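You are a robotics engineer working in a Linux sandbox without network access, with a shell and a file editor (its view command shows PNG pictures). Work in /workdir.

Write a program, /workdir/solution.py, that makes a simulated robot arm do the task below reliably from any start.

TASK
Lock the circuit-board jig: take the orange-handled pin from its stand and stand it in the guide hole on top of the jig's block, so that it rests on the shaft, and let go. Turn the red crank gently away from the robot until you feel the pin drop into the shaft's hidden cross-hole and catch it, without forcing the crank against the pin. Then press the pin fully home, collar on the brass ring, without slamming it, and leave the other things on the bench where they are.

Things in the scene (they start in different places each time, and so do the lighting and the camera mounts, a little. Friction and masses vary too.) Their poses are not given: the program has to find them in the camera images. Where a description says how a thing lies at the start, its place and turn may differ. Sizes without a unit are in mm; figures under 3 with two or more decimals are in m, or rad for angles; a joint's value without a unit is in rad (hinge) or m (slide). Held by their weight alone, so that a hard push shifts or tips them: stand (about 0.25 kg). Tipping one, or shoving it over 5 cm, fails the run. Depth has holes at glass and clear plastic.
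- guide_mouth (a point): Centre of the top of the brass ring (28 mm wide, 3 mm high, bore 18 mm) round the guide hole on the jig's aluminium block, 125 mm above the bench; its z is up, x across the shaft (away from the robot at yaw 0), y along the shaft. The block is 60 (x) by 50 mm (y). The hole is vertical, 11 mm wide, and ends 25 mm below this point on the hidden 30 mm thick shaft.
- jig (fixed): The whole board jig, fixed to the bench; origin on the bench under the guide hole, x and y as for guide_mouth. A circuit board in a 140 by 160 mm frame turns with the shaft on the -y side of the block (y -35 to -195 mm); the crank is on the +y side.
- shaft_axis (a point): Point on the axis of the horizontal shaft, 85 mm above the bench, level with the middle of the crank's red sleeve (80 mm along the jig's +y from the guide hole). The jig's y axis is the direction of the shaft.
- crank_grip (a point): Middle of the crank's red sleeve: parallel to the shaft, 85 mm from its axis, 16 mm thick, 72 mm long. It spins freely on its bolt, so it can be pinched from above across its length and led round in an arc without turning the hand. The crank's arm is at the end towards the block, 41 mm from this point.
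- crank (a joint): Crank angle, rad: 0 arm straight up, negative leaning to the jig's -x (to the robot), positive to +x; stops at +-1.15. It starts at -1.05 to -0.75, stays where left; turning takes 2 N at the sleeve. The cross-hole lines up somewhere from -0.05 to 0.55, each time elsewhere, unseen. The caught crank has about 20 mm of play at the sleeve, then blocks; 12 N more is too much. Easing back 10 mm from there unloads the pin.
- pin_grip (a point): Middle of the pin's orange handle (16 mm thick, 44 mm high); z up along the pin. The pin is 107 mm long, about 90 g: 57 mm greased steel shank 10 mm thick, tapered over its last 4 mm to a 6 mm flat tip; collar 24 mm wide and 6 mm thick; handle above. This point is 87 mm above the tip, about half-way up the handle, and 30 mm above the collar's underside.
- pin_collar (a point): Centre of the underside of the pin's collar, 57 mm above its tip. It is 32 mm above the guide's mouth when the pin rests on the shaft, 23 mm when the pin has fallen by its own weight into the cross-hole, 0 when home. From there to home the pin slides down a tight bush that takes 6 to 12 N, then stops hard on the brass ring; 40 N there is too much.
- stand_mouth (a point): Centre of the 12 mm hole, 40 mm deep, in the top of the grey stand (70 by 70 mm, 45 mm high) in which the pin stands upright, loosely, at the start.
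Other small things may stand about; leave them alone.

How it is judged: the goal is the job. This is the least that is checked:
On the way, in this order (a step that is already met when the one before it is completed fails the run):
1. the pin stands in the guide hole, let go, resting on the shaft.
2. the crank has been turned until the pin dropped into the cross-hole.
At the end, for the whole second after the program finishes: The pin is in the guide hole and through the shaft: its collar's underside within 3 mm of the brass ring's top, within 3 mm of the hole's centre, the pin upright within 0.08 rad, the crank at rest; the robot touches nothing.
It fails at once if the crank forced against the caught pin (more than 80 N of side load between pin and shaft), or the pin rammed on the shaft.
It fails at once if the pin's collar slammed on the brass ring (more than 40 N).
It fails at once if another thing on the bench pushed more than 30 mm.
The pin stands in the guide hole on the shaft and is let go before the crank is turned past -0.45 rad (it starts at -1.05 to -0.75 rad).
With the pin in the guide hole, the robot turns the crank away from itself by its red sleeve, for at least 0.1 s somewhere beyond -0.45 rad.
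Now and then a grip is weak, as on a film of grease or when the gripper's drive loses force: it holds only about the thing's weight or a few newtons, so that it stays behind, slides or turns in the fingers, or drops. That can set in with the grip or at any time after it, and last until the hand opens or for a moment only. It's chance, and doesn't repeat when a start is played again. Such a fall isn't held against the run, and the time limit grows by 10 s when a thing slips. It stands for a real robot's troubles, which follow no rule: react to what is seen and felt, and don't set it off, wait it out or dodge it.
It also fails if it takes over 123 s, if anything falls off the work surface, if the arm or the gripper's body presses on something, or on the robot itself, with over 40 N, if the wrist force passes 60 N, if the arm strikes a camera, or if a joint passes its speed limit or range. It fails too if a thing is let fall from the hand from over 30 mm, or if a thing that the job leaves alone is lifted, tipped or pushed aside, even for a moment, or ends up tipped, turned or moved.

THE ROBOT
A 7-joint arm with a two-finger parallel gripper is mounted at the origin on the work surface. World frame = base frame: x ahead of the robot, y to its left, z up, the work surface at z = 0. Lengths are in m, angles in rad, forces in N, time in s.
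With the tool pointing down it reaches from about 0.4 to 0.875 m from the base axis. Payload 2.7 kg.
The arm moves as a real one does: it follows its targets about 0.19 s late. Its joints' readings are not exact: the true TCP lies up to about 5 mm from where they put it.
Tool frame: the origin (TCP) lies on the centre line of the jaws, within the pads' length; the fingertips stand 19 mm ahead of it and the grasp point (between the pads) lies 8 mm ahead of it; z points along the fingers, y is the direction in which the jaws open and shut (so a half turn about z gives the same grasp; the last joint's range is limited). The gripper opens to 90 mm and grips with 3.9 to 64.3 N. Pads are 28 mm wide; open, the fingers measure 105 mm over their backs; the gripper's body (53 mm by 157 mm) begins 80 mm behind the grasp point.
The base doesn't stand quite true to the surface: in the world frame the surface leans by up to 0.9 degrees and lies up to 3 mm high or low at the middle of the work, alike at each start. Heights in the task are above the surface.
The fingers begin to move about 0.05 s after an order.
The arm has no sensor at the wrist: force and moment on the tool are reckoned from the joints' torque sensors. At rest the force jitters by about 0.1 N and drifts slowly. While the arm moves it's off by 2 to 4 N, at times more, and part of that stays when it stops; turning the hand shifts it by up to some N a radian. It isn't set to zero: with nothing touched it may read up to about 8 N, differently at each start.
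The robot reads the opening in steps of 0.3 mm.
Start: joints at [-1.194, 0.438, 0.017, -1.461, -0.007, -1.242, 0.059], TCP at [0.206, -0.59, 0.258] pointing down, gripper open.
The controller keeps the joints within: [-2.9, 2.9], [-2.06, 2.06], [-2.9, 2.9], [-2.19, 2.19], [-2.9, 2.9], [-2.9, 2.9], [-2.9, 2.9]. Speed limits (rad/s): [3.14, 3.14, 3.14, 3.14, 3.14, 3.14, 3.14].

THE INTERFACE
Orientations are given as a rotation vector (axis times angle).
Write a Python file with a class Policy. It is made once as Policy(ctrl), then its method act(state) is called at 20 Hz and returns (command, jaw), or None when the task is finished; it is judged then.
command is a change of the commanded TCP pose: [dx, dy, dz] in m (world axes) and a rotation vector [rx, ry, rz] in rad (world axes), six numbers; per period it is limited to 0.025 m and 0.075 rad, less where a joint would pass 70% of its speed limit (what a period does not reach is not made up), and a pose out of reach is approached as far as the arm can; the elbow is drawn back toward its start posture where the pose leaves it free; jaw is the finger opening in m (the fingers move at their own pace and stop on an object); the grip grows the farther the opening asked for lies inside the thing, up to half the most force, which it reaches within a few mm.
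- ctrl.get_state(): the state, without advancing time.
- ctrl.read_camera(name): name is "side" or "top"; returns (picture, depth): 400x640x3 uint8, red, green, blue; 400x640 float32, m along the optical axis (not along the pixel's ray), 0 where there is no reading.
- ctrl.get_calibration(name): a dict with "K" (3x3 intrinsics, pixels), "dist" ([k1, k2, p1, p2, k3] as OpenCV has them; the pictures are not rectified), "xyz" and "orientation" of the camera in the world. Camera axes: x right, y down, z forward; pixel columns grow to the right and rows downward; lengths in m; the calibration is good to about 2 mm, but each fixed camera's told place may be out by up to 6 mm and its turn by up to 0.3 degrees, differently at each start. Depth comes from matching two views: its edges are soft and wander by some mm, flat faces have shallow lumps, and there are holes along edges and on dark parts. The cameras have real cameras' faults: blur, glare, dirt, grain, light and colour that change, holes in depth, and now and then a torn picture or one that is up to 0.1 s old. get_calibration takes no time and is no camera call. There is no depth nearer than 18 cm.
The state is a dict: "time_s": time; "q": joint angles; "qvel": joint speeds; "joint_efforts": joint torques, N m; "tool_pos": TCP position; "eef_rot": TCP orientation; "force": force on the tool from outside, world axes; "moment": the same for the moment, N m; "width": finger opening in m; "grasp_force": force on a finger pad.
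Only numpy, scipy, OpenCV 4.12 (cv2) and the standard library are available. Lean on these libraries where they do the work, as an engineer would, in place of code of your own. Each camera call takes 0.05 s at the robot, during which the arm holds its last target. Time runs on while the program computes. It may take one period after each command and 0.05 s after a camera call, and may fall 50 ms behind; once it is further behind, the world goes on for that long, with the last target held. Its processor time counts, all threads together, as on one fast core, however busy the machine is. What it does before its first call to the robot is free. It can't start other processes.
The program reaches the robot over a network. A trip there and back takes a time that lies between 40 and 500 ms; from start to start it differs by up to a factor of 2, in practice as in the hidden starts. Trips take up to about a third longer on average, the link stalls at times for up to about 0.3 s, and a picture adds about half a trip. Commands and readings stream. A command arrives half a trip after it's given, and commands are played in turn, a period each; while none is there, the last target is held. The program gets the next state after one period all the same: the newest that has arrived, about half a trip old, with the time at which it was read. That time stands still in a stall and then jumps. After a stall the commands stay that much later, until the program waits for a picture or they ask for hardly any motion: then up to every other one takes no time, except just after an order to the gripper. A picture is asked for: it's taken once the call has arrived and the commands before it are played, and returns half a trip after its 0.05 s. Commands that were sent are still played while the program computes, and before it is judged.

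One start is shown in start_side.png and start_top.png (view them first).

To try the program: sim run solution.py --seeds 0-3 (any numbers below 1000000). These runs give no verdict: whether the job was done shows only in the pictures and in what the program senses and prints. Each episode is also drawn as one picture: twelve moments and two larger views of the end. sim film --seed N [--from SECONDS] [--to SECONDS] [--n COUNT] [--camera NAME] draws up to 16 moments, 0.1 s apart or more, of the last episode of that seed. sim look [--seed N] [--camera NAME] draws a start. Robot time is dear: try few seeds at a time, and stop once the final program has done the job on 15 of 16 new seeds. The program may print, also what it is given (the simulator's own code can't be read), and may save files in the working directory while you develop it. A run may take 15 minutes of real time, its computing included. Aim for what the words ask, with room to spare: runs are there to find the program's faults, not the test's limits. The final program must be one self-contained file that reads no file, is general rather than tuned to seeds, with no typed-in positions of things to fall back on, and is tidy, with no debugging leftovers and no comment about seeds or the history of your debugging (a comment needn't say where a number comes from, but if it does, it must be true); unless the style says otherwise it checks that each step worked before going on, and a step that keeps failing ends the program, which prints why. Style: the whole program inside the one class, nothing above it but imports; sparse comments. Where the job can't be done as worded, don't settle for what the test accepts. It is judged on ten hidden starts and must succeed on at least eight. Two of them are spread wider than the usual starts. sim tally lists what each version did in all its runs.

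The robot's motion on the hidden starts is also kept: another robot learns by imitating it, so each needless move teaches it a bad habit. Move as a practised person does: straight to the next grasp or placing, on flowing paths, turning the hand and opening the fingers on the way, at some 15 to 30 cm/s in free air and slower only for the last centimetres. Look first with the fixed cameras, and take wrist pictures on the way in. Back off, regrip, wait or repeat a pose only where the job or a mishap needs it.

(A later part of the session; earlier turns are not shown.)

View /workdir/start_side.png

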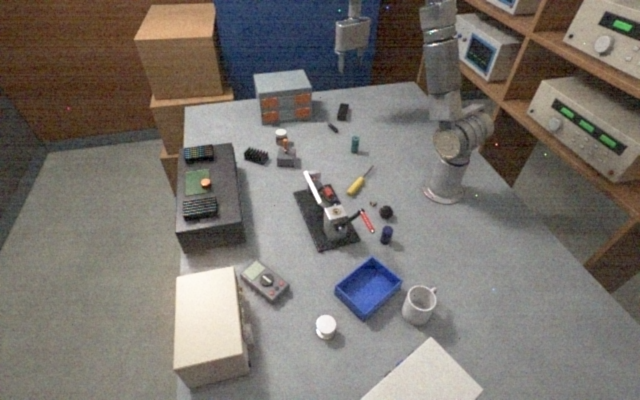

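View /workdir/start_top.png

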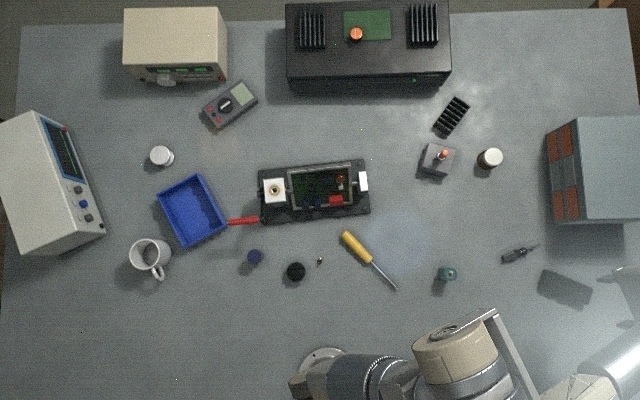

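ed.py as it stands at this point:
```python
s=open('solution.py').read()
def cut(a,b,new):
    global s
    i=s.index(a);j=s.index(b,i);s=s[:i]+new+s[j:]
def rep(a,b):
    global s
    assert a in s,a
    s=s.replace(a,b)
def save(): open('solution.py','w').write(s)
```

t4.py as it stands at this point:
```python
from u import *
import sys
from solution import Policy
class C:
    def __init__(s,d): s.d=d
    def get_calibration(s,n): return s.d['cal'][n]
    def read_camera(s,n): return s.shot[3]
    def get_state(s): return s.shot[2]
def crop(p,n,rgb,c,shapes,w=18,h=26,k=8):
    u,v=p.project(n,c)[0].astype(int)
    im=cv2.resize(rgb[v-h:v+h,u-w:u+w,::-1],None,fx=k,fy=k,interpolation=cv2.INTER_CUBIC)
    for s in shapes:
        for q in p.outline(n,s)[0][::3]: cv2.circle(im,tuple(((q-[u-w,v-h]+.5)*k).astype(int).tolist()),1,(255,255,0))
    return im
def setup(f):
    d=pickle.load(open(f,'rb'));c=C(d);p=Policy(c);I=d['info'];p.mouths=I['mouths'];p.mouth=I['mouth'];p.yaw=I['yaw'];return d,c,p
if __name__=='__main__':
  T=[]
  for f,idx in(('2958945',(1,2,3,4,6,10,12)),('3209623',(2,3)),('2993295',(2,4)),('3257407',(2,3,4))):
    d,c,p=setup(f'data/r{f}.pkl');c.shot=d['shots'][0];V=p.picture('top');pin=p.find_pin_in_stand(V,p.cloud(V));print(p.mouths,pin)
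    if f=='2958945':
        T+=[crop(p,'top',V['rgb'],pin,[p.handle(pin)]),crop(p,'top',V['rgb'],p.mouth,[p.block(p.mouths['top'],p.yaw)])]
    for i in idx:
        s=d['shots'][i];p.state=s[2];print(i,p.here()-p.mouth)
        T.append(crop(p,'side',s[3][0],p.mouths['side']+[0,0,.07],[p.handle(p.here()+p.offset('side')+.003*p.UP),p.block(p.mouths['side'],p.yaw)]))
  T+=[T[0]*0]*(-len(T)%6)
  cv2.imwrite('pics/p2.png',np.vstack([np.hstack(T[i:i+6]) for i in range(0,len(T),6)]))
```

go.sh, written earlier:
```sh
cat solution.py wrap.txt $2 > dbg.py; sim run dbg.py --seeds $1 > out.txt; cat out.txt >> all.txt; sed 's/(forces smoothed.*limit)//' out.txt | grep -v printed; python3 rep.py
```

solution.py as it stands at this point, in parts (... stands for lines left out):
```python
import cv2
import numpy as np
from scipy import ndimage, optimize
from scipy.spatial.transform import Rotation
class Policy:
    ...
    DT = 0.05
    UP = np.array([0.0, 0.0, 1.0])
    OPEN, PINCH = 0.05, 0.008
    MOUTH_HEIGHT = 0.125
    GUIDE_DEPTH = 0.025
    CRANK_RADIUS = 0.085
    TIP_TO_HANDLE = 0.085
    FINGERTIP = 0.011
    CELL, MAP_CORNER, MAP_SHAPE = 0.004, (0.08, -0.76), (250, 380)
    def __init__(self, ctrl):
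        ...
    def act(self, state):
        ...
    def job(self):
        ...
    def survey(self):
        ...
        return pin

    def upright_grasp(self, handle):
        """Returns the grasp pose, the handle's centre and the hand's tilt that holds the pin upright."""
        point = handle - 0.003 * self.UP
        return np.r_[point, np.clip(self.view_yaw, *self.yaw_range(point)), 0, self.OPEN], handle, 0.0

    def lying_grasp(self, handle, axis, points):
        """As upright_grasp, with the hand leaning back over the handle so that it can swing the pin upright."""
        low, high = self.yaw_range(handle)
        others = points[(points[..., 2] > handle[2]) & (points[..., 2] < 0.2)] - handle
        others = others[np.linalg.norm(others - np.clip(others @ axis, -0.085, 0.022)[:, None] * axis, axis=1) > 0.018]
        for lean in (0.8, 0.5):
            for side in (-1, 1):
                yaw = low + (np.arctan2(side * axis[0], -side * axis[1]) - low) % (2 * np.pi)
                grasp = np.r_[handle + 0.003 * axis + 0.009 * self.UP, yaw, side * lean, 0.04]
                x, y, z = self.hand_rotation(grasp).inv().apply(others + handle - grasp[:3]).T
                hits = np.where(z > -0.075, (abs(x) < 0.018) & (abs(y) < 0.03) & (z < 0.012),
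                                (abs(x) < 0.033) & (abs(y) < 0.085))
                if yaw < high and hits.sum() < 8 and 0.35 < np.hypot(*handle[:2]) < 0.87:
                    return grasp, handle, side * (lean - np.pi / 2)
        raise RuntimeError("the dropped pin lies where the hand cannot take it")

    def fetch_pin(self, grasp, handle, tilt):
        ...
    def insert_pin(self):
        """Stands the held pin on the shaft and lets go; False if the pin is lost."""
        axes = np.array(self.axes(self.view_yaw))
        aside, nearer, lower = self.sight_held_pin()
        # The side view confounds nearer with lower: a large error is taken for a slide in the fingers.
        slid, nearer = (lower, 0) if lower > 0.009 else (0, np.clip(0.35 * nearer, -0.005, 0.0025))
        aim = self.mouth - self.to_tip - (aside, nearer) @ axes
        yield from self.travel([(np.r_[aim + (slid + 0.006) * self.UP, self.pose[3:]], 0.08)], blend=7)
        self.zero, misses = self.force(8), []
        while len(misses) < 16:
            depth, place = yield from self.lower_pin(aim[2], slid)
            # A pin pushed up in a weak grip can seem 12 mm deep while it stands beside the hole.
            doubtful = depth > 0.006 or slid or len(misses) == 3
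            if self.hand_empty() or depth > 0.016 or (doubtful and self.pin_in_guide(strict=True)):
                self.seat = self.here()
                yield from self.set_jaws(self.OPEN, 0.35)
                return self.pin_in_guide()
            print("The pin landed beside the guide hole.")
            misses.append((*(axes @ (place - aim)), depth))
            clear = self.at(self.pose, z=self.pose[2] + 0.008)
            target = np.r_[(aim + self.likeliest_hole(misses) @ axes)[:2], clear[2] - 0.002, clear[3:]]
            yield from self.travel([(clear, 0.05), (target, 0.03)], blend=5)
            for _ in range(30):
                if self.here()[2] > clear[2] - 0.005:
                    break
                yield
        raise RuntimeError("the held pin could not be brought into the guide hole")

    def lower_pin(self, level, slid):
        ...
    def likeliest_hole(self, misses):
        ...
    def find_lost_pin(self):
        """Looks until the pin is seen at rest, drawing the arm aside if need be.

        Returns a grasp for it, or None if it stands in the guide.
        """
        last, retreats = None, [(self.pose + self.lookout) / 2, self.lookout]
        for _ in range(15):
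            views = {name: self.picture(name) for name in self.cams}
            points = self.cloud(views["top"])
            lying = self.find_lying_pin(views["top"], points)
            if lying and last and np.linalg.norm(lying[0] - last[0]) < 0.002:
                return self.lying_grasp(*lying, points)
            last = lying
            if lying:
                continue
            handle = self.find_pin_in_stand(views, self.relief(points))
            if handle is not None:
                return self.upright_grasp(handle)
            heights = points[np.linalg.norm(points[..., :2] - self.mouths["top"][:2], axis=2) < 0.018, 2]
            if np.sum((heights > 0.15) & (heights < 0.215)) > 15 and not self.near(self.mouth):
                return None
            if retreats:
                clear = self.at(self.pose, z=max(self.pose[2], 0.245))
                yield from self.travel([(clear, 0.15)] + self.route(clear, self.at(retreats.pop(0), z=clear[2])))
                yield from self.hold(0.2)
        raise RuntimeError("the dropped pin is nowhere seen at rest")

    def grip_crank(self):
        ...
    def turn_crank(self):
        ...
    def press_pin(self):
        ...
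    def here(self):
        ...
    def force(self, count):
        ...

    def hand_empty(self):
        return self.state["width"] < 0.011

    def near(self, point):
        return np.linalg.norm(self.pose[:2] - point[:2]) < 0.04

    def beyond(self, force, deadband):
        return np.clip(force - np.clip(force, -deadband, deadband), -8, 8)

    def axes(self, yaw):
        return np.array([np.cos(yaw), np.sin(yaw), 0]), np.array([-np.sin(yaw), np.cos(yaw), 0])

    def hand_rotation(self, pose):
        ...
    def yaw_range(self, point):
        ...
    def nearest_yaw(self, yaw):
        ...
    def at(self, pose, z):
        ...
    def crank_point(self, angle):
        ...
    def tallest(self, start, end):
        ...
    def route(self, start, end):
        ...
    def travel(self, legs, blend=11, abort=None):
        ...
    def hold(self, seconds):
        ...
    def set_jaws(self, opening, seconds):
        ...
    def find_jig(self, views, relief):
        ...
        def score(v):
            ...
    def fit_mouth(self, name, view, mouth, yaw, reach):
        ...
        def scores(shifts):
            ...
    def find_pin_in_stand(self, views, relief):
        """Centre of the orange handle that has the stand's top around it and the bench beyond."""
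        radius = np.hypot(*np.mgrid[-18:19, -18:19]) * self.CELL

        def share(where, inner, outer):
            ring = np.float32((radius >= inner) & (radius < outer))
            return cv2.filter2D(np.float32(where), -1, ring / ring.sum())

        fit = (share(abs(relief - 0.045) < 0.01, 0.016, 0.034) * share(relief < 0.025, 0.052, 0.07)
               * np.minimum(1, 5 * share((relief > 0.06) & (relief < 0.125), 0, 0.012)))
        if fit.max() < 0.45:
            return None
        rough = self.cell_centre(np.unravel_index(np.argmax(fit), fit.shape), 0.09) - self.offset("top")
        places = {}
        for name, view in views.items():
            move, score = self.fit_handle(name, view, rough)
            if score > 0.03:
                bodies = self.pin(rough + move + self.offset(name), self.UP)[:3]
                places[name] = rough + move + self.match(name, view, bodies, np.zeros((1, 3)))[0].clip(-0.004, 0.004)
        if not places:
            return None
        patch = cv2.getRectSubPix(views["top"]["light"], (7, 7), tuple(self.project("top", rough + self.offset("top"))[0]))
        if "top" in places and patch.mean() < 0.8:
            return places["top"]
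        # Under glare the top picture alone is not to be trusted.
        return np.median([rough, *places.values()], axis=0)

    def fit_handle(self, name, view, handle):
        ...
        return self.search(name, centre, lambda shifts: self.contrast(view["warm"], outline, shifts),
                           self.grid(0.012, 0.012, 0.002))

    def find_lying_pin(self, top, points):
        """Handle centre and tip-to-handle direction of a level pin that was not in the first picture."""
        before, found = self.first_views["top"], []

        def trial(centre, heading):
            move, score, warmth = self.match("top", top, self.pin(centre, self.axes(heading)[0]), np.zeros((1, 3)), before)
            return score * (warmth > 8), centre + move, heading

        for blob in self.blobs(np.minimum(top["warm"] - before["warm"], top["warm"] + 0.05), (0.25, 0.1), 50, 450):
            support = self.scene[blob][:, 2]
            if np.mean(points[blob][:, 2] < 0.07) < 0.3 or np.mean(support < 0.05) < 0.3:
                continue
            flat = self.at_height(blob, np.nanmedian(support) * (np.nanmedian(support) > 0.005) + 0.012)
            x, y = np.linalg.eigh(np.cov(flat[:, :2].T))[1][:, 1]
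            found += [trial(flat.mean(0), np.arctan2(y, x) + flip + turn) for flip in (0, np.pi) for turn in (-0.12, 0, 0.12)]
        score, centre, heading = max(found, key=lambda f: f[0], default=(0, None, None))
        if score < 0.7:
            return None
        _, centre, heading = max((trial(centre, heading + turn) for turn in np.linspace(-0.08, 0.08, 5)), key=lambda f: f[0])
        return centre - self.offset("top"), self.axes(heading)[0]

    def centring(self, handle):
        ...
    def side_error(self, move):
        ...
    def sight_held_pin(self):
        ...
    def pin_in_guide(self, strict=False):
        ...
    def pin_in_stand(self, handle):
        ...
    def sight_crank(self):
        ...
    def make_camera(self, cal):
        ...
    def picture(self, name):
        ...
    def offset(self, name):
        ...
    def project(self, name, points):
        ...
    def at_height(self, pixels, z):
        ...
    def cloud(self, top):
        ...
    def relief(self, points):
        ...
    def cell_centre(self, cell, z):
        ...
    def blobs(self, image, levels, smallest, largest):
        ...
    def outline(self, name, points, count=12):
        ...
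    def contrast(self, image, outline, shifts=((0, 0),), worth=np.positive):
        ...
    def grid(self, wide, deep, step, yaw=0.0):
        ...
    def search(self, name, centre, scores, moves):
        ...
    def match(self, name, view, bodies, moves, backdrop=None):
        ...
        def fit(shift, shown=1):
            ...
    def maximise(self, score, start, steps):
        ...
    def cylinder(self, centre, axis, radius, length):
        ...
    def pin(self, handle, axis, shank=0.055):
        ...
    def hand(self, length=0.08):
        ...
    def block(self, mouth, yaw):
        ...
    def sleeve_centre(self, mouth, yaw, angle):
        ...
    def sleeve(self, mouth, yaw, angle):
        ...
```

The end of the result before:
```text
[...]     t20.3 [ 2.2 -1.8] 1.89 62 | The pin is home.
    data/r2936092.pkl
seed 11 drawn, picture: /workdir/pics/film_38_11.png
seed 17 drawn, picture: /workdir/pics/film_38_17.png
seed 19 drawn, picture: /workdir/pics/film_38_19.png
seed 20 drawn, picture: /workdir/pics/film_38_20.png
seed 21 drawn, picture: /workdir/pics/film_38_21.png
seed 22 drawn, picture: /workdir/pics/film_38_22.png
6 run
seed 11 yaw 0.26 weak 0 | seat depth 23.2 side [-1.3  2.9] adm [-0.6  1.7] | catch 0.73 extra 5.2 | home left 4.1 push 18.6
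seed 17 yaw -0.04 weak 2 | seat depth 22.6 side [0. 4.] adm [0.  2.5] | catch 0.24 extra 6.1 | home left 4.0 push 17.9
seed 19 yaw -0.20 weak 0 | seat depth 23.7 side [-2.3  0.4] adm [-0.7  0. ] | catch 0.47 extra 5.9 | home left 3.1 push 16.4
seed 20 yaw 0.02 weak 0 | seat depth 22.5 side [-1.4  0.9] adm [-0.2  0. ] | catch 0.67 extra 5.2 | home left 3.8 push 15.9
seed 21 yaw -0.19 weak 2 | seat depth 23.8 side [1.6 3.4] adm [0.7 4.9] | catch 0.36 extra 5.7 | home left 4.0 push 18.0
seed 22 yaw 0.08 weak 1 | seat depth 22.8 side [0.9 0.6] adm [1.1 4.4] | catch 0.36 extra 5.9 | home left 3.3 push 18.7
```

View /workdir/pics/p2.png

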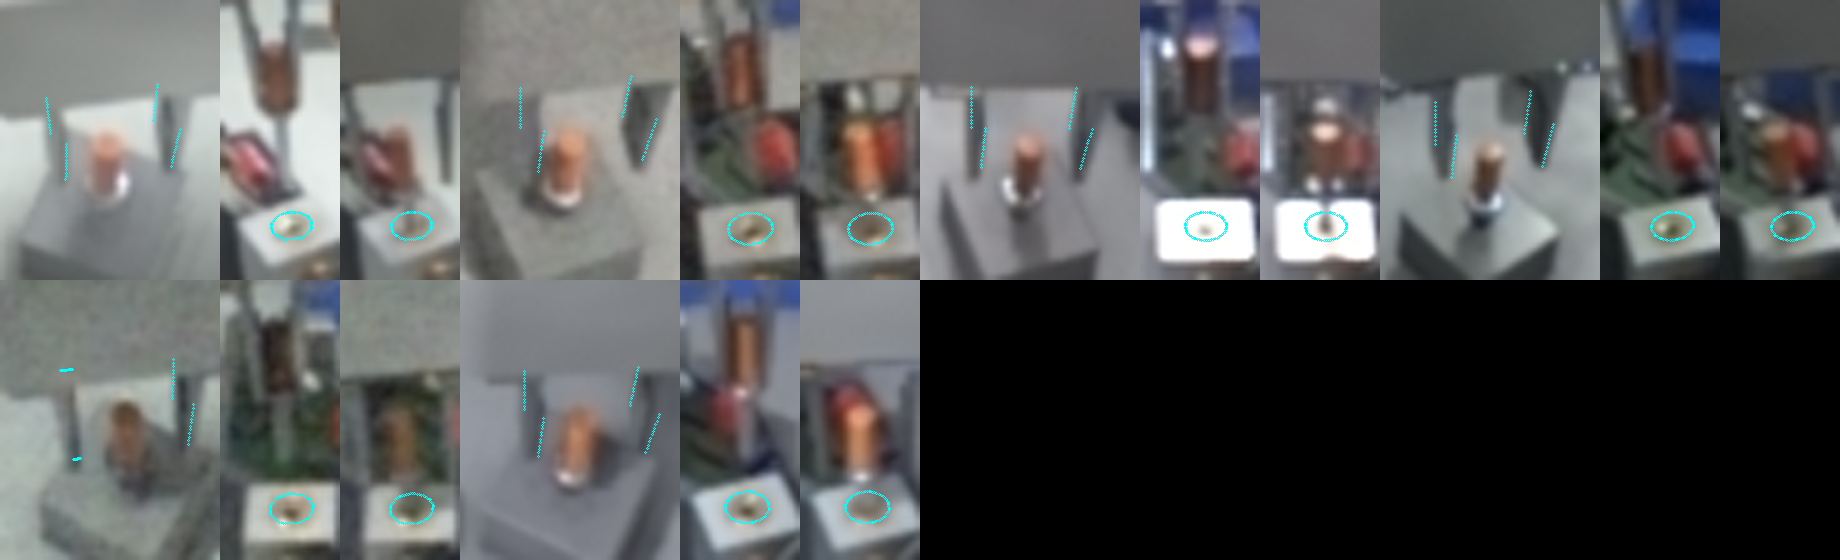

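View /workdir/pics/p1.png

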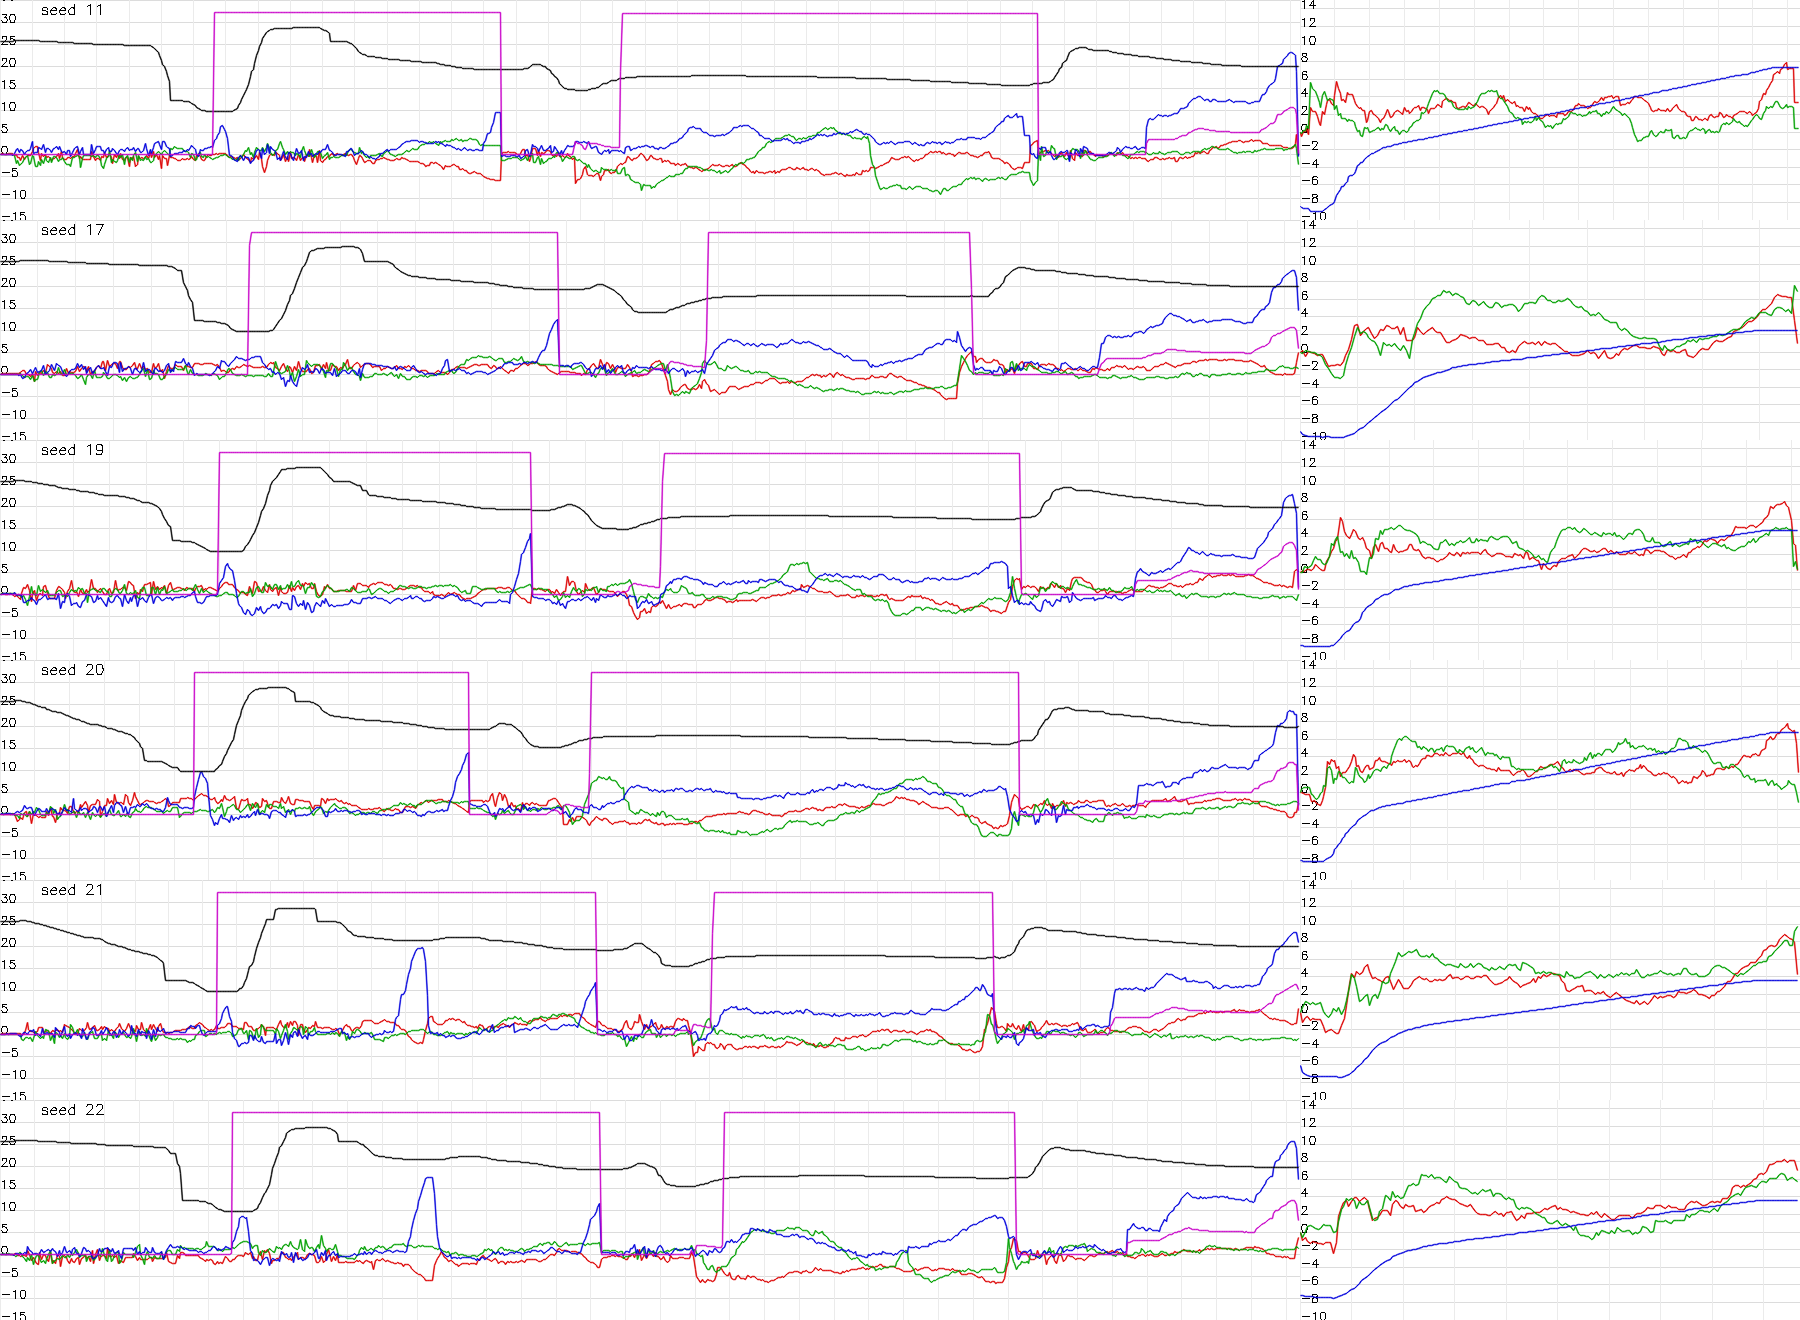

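```bash
cd /workdir; python3 - <<'E'
from ed import *
rep("(0, np.clip(0.35 * nearer, -0.005, 0.0025))","(0, np.clip(0.5 * self.beyond(nearer, 0.004), -0.005, 0.005))")
rep('''    def beyond(self, force, deadband):
        return np.clip(force - np.clip(force, -deadband, deadband), -8, 8)''','''    def beyond(self, value, deadband):
        """The part of value outside the deadband, capped at five deadbands."""
        return np.sign(value) * np.clip(np.abs(value) - deadband, 0, 5 * deadband)''')
rep('''            return places["top"]
''','''            # The brightly lit end face draws the fit a little away from the camera.
            return places["top"] + 0.003 * (self.cams["top"]["pos"] - rough) * [1, 1, 0]
''')
save()
E
cat > drop.txt <<'E'
_Q=Policy
class Policy(_Q):
    n=0
    def act(s,st):
        r=super().act(st)
        if r is not None and s.n<5 and s.pose[5]==.008 and s.pose[2]>.268 and (s.n or np.linalg.norm(r[0][:2])>.012):
            s.n+=1;return r[0],.03
        return r
    def find_lying_pin(s,*a):
        r=super().find_lying_pin(*a);print('t%.1f lying'%s.state['time_s'],r);return r
    def lying_grasp(s,*a):
        r=super().lying_grasp(*a);print('plan',r);return r
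E
bash go.sh 0,6,20 drop.txt
```

```text
seed 0: ran (10.81 s, 0.72 s of it while the program computed)
  peaks : {'wrist_N': 4.44, 'joint_speed': 0.26}
    centring [-2.8  0.8] | The pin slipped from the fingers.
    t8.3 lying (array([ 0.5111, -0.2515,  0.012 ]), array([-0.3791,  0.9253,  0.    ]))
    t9.2 lying (array([ 0.5111, -0.2515,  0.012 ]), array([-0.3863,  0.9224,  0.    ]))
    Stopped: the dropped pin lies where the hand cannot take it
    data/r3066041.pkl
seed 6: ran (18.48 s, 1.02 s of it while the program computed)
  peaks : {'wrist_N': 1.78, 'joint_speed': 0.23}
    centring [ 3.4 -0.3] | The pin slipped from the fingers.
    t11.9 lying None
    t15.5 lying (array([0.6359, 0.2509, 0.012 ]), array([ 0.8031, -0.5958,  0.    ]))
    t16.7 lying (array([0.6361, 0.2504, 0.012 ]), array([-0.8145,  0.5802,  0.    ]))
    Stopped: the dropped pin lies where the hand cannot take it
    data/r3261417.pkl
seed 20: ran (15.32 s, 2.28 s of it while the program computed)
  peaks : {'wrist_N': 7.19, 'joint_speed': 0.26}
    centring [-0.1  0. ] | The pin slipped from the fingers.
    t10.1 [14.8  0.5] 0.39 -4 | t10.6 [11.6  2.6] 0.46 -2 | t11.4 lying (array([0.4583, 0.0945, 0.012 ]), array([ 0.5503, -0.835 ,  0.    ]))
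    t12.9 lying (array([0.4577, 0.0946, 0.012 ]), array([ 0.5845, -0.8114,  0.    ]))
    Stopped: the dropped pin lies where the hand cannot take it
    data/r3213295.pkl
seed 0 drawn, picture: /workdir/pics/film_41_0.png
seed 6 drawn, picture: /workdir/pics/film_41_6.png
seed 20 drawn, picture: /workdir/pics/film_41_20.png
3 run
seed 0 yaw -0.23 weak 2
seed 6 yaw -0.02 weak 1
seed 20 yaw 0.02 weak 2
```

```bash
cd /workdir; mkdir -p data/drop; cp data/r3066041.pkl data/r3261417.pkl data/r3213295.pkl data/drop; cat > t11.py <<'E'
from t4 import *
import glob,time
T=[]
for f in sorted(glob.glob('data/drop/*')):
    d,c,p=setup(f);V={}
    for c.shot in d['shots'][:2]: V[c.shot[1]]=p.picture(c.shot[1])
    p.first_views=V;p.scene=p.cloud(V['top'])
    for c.shot in [s for s in d['shots'] if s[1]=='top'][-2:]:
        v=p.picture('top');P=p.cloud(v);t=time.time();r=p.find_lying_pin(v,P);print(f,r,time.time()-t)
        try: print(p.lying_grasp(*r,P))
        except RuntimeError as e: print(e)
    hm=cv2.applyColorMap(np.clip(np.nan_to_num(P[...,2])/.06*255,0,255).astype('u1'),cv2.COLORMAP_TURBO)[...,::-1]
    T.append(np.vstack([crop(p,'top',im,r[0],p.pin(r[0]+p.offset('top'),r[1])[1:],60,50,5) for im in(v['rgb'],hm)]))
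cv2.imwrite('pics/p3.png',np.hstack(T))
E
OMP_NUM_THREADS=1 python3 t11.py
```

View /workdir/pics/p3.png

```text
data/drop/r3066041.pkl (array([ 0.5111, -0.2515,  0.012 ]), array([-0.3791,  0.9253,  0.    ])) 0.16255664825439453
the dropped pin lies where the hand cannot take it
data/drop/r3066041.pkl (array([ 0.5111, -0.2515,  0.012 ]), array([-0.3863,  0.9224,  0.    ])) 0.16430091857910156
the dropped pin lies where the hand cannot take it
data/drop/r3213295.pkl (array([0.4583, 0.0945, 0.012 ]), array([ 0.5503, -0.835 ,  0.    ])) 0.7815749645233154
the dropped pin lies where the hand cannot take it
data/drop/r3213295.pkl (array([0.4577, 0.0946, 0.012 ]), array([ 0.5845, -0.8114,  0.    ])) 0.8969624042510986
the dropped pin lies where the hand cannot take it
data/drop/r3261417.pkl (array([0.6359, 0.2509, 0.012 ]), array([ 0.8031, -0.5958,  0.    ])) 0.1731579303741455
the dropped pin lies where the hand cannot take it
data/drop/r3261417.pkl (array([0.6361, 0.2504, 0.012 ]), array([-0.8145,  0.5802,  0.    ])) 0.25131916999816895
the dropped pin lies where the hand cannot take it
```

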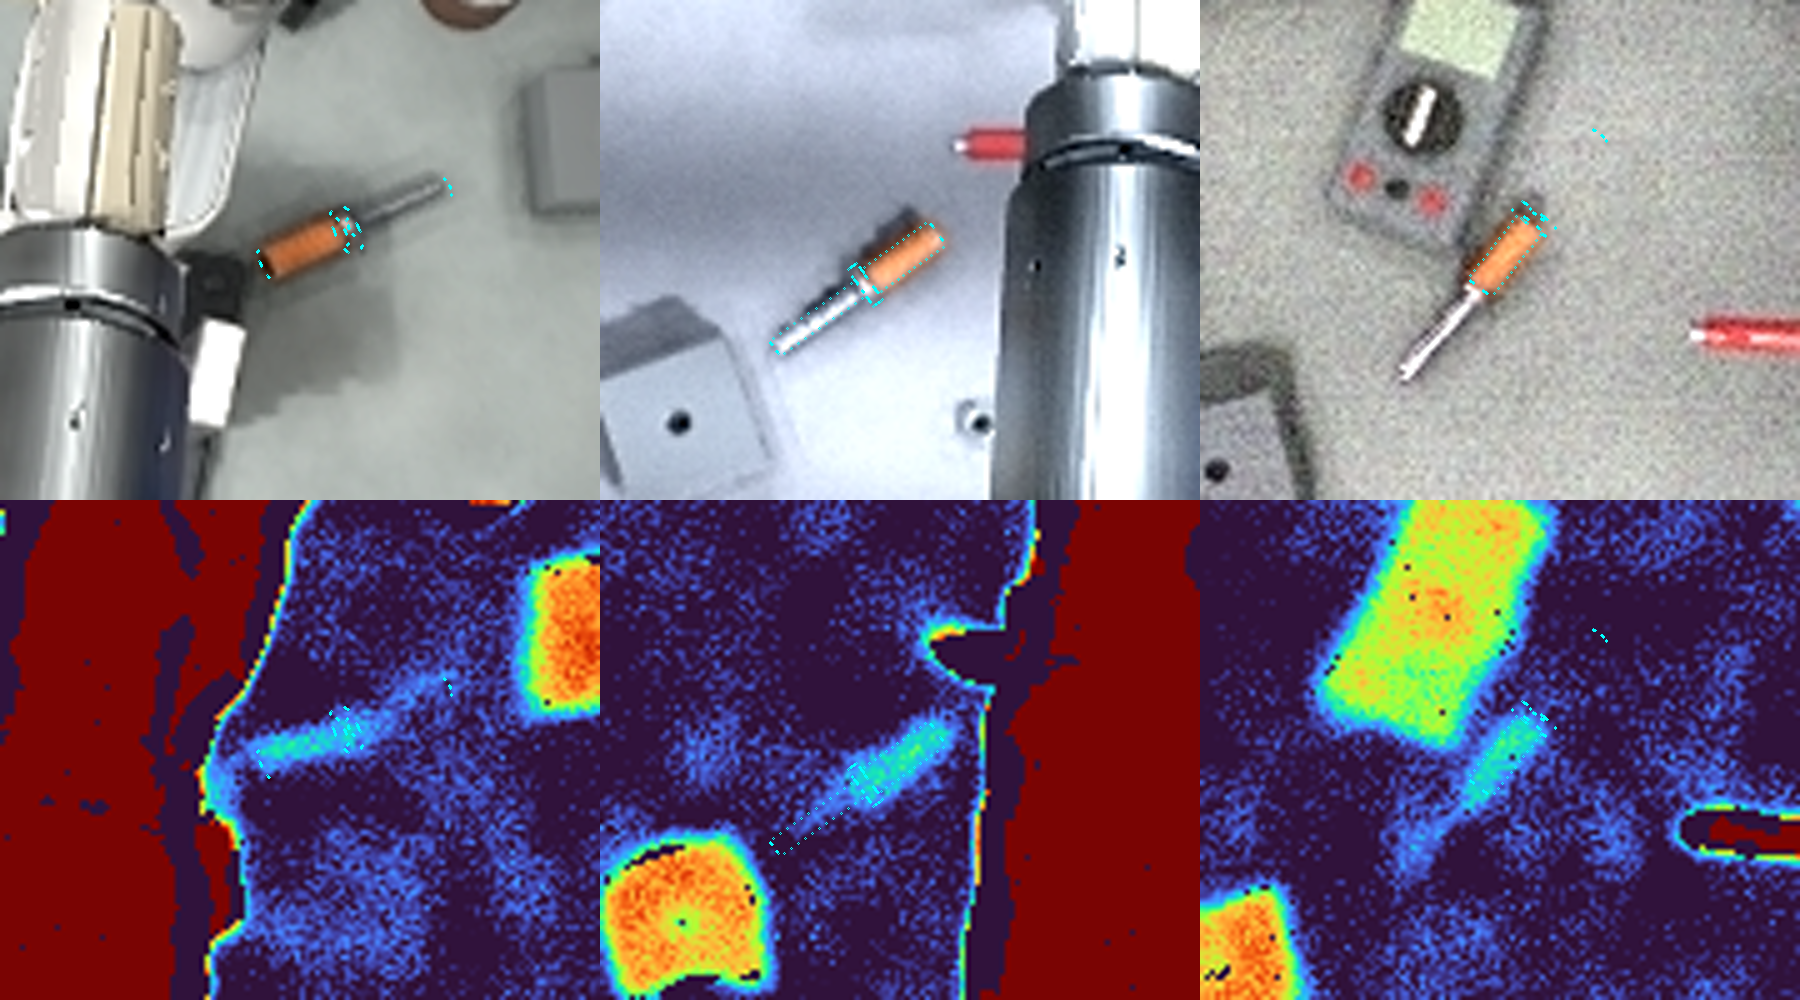

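```bash
cd /workdir; python3 - <<'E'
from ed import *
rep("def lying_grasp(self, handle, axis, points):","def lying_grasp(self, handle, axis):");rep("self.lying_grasp(*lying, points)","self.lying_grasp(*lying)")
cut("        others = points[","            for side in (-1, 1):",'''        heights = self.scene[..., 2]
        others = self.scene[(heights > handle[2] + 0.004) & (heights < 0.2)] - self.offset("top")
        for lean in (0.8, 0.5, 0.22):
''')
rep("side * lean, 0.04]","side * lean, 0.036]");rep("apply(others + handle - grasp[:3])","apply(others - grasp[:3])")
rep("(abs(x) < 0.018) & (abs(y) < 0.03)","(abs(x) < 0.016) & (abs(y) < 0.026)")
cut("            x, y = np.linalg.eigh","        score, centre, heading = max",'''            centre, (x, y) = flat.mean(0), np.linalg.eigh(np.cov(flat[:, :2].T))[1][:, 1]
            found.append(trial(centre, max(np.arctan2(y, x), np.arctan2(-y, -x), key=lambda h: shank_shows(centre, h))))
''')
rep('''
        def trial(centre''','''        change = top["light"] - before["light"]
        change = cv2.GaussianBlur(abs(change - cv2.GaussianBlur(change, (0, 0), 3)).clip(0, 0.12), (0, 0), 1.2)
        change[~(points[..., 2] < 0.07)] = 0

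        def shank_shows(centre, heading):
            line = self.project("top", centre - np.linspace(0.035, 0.08, 12)[:, None] * self.axes(heading)[0])
            return np.median(ndimage.map_coordinates(change, line.T[::-1], order=1))

        def trial(centre''')
rep("np.linspace(-0.08, 0.08, 5)","np.linspace(-0.14, 0.14, 9)")
save()
E
sed -i 's/lying_grasp(\*r,P)/lying_grasp(*r)/' t11.py; OMP_NUM_THREADS=1 python3 t11.py; sed -i 's/>.012)/>.002)/; s/>.268/>.255/' drop.txt; bash go.sh 0,7,20 drop.txt
```

```text
data/drop/r3066041.pkl (array([ 0.5113, -0.2516,  0.012 ]), array([-0.3838,  0.9234,  0.    ])) 0.10723495483398438
(array([ 0.5101, -0.2488,  0.021 ,  0.3939, -0.22  ,  0.036 ]), array([ 0.5113, -0.2516,  0.012 ]), 1.3507963267948966)
data/drop/r3066041.pkl (array([ 0.5111, -0.2515,  0.012 ]), array([-0.3909,  0.9204,  0.    ])) 0.10499763488769531
(array([ 0.5099, -0.2487,  0.021 ,  0.4016, -0.22  ,  0.036 ]), array([ 0.5111, -0.2515,  0.012 ]), 1.3507963267948966)
data/drop/r3213295.pkl (array([0.4584, 0.0947, 0.012 ]), array([ 0.525 , -0.8511,  0.    ])) 0.2129974365234375
the dropped pin lies where the hand cannot take it
data/drop/r3213295.pkl (array([0.4581, 0.0946, 0.012 ]), array([ 0.5557, -0.8314,  0.    ])) 0.22014069557189941
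the dropped pin lies where the hand cannot take it
data/drop/r3261417.pkl (array([0.6359, 0.2509, 0.012 ]), array([ 0.8031, -0.5958,  0.    ])) 0.10433363914489746
(array([ 0.6383,  0.2491,  0.021 ,  4.0741, -0.8   ,  0.036 ]), array([0.6359, 0.2509, 0.012 ]), 0.7707963267948965)
data/drop/r3261417.pkl (array([0.6361, 0.2508, 0.012 ]), array([ 0.807 , -0.5905,  0.    ])) 0.12435388565063477
(array([ 0.6386,  0.2491,  0.021 ,  4.0807, -0.8   ,  0.036 ]), array([0.6361, 0.2508, 0.012 ]), 0.7707963267948965)
seed 0: ran (55.97 s, 0.72 s of it while the program computed)
  peaks : {'wrist_N': 24.83, 'joint_speed': 0.26}
    centring [-2.8  0.8] | The pin slipped from the fingers.
    t8.0 lying None
    centring [-2.9  0.8] | The pin slipped from the fingers.
    t13.7 lying None
    t16.0 lying None
    centring [-2.5  0.7] | t23.4 [2.6 0.3] 2.05 24 | held [2.4 1.  0.8] | The pin landed beside the guide hole.
    t32.5 [ 1.1 -1.1] 2.31 63 | The pin is home.
    data/r3066041.pkl
seed 7: ran (41.6 s, 0.61 s of it while the program computed)
  peaks : {'wrist_N': 21.63, 'joint_speed': 0.26}
    centring [-7.8  1.5] | The pin slipped from the fingers.
    t7.8 lying None
    centring [-6.9  1.3] | t15.5 [ 0.2 -2.2] 1.69 20 | held [ 0.6 -2.2 -1.8] | t21.6 [2.  0.4] 2.68 62 | The pin is home.
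    data/r2858681.pkl
seed 20: ran (48.66 s, 0.68 s of it while the program computed)
  peaks : {'wrist_N': 22.62, 'joint_speed': 0.26}
    centring [-0.2  0. ] | The pin slipped from the fingers.
    t10.1 lying None
    centring [-1.   0.2] | t17.6 [4.6 4.3] 2.02 21 | held [3.9 4.9 3.9] | t23.0 [ 0.9 -2.7] 1.97 33 | The pin is home.
    data/r3213295.pkl
seed 0 drawn, picture: /workdir/pics/film_44_0.png
seed 7 drawn, picture: /workdir/pics/film_44_7.png
seed 20 drawn, picture: /workdir/pics/film_44_20.png
3 run
seed 0 yaw -0.23 weak 17 | seat depth 25.9 side [5.9 2.2] adm [5. 3.] | catch 0.55 extra 5.4 | home left 3.1 push 13.9
seed 7 yaw -0.13 weak 1 | seat depth 25.3 side [0.4 2.7] adm [0.  1.1] | catch 0.26 extra 5.3 | home left 3.5 push 16.4
seed 20 yaw 0.02 weak 0 | seat depth 22.2 side [ 2.9 -3.2] adm [ 0.4 -1.8] | catch 0.70 extra 5.6 | home left 3.9 push 16.4
```

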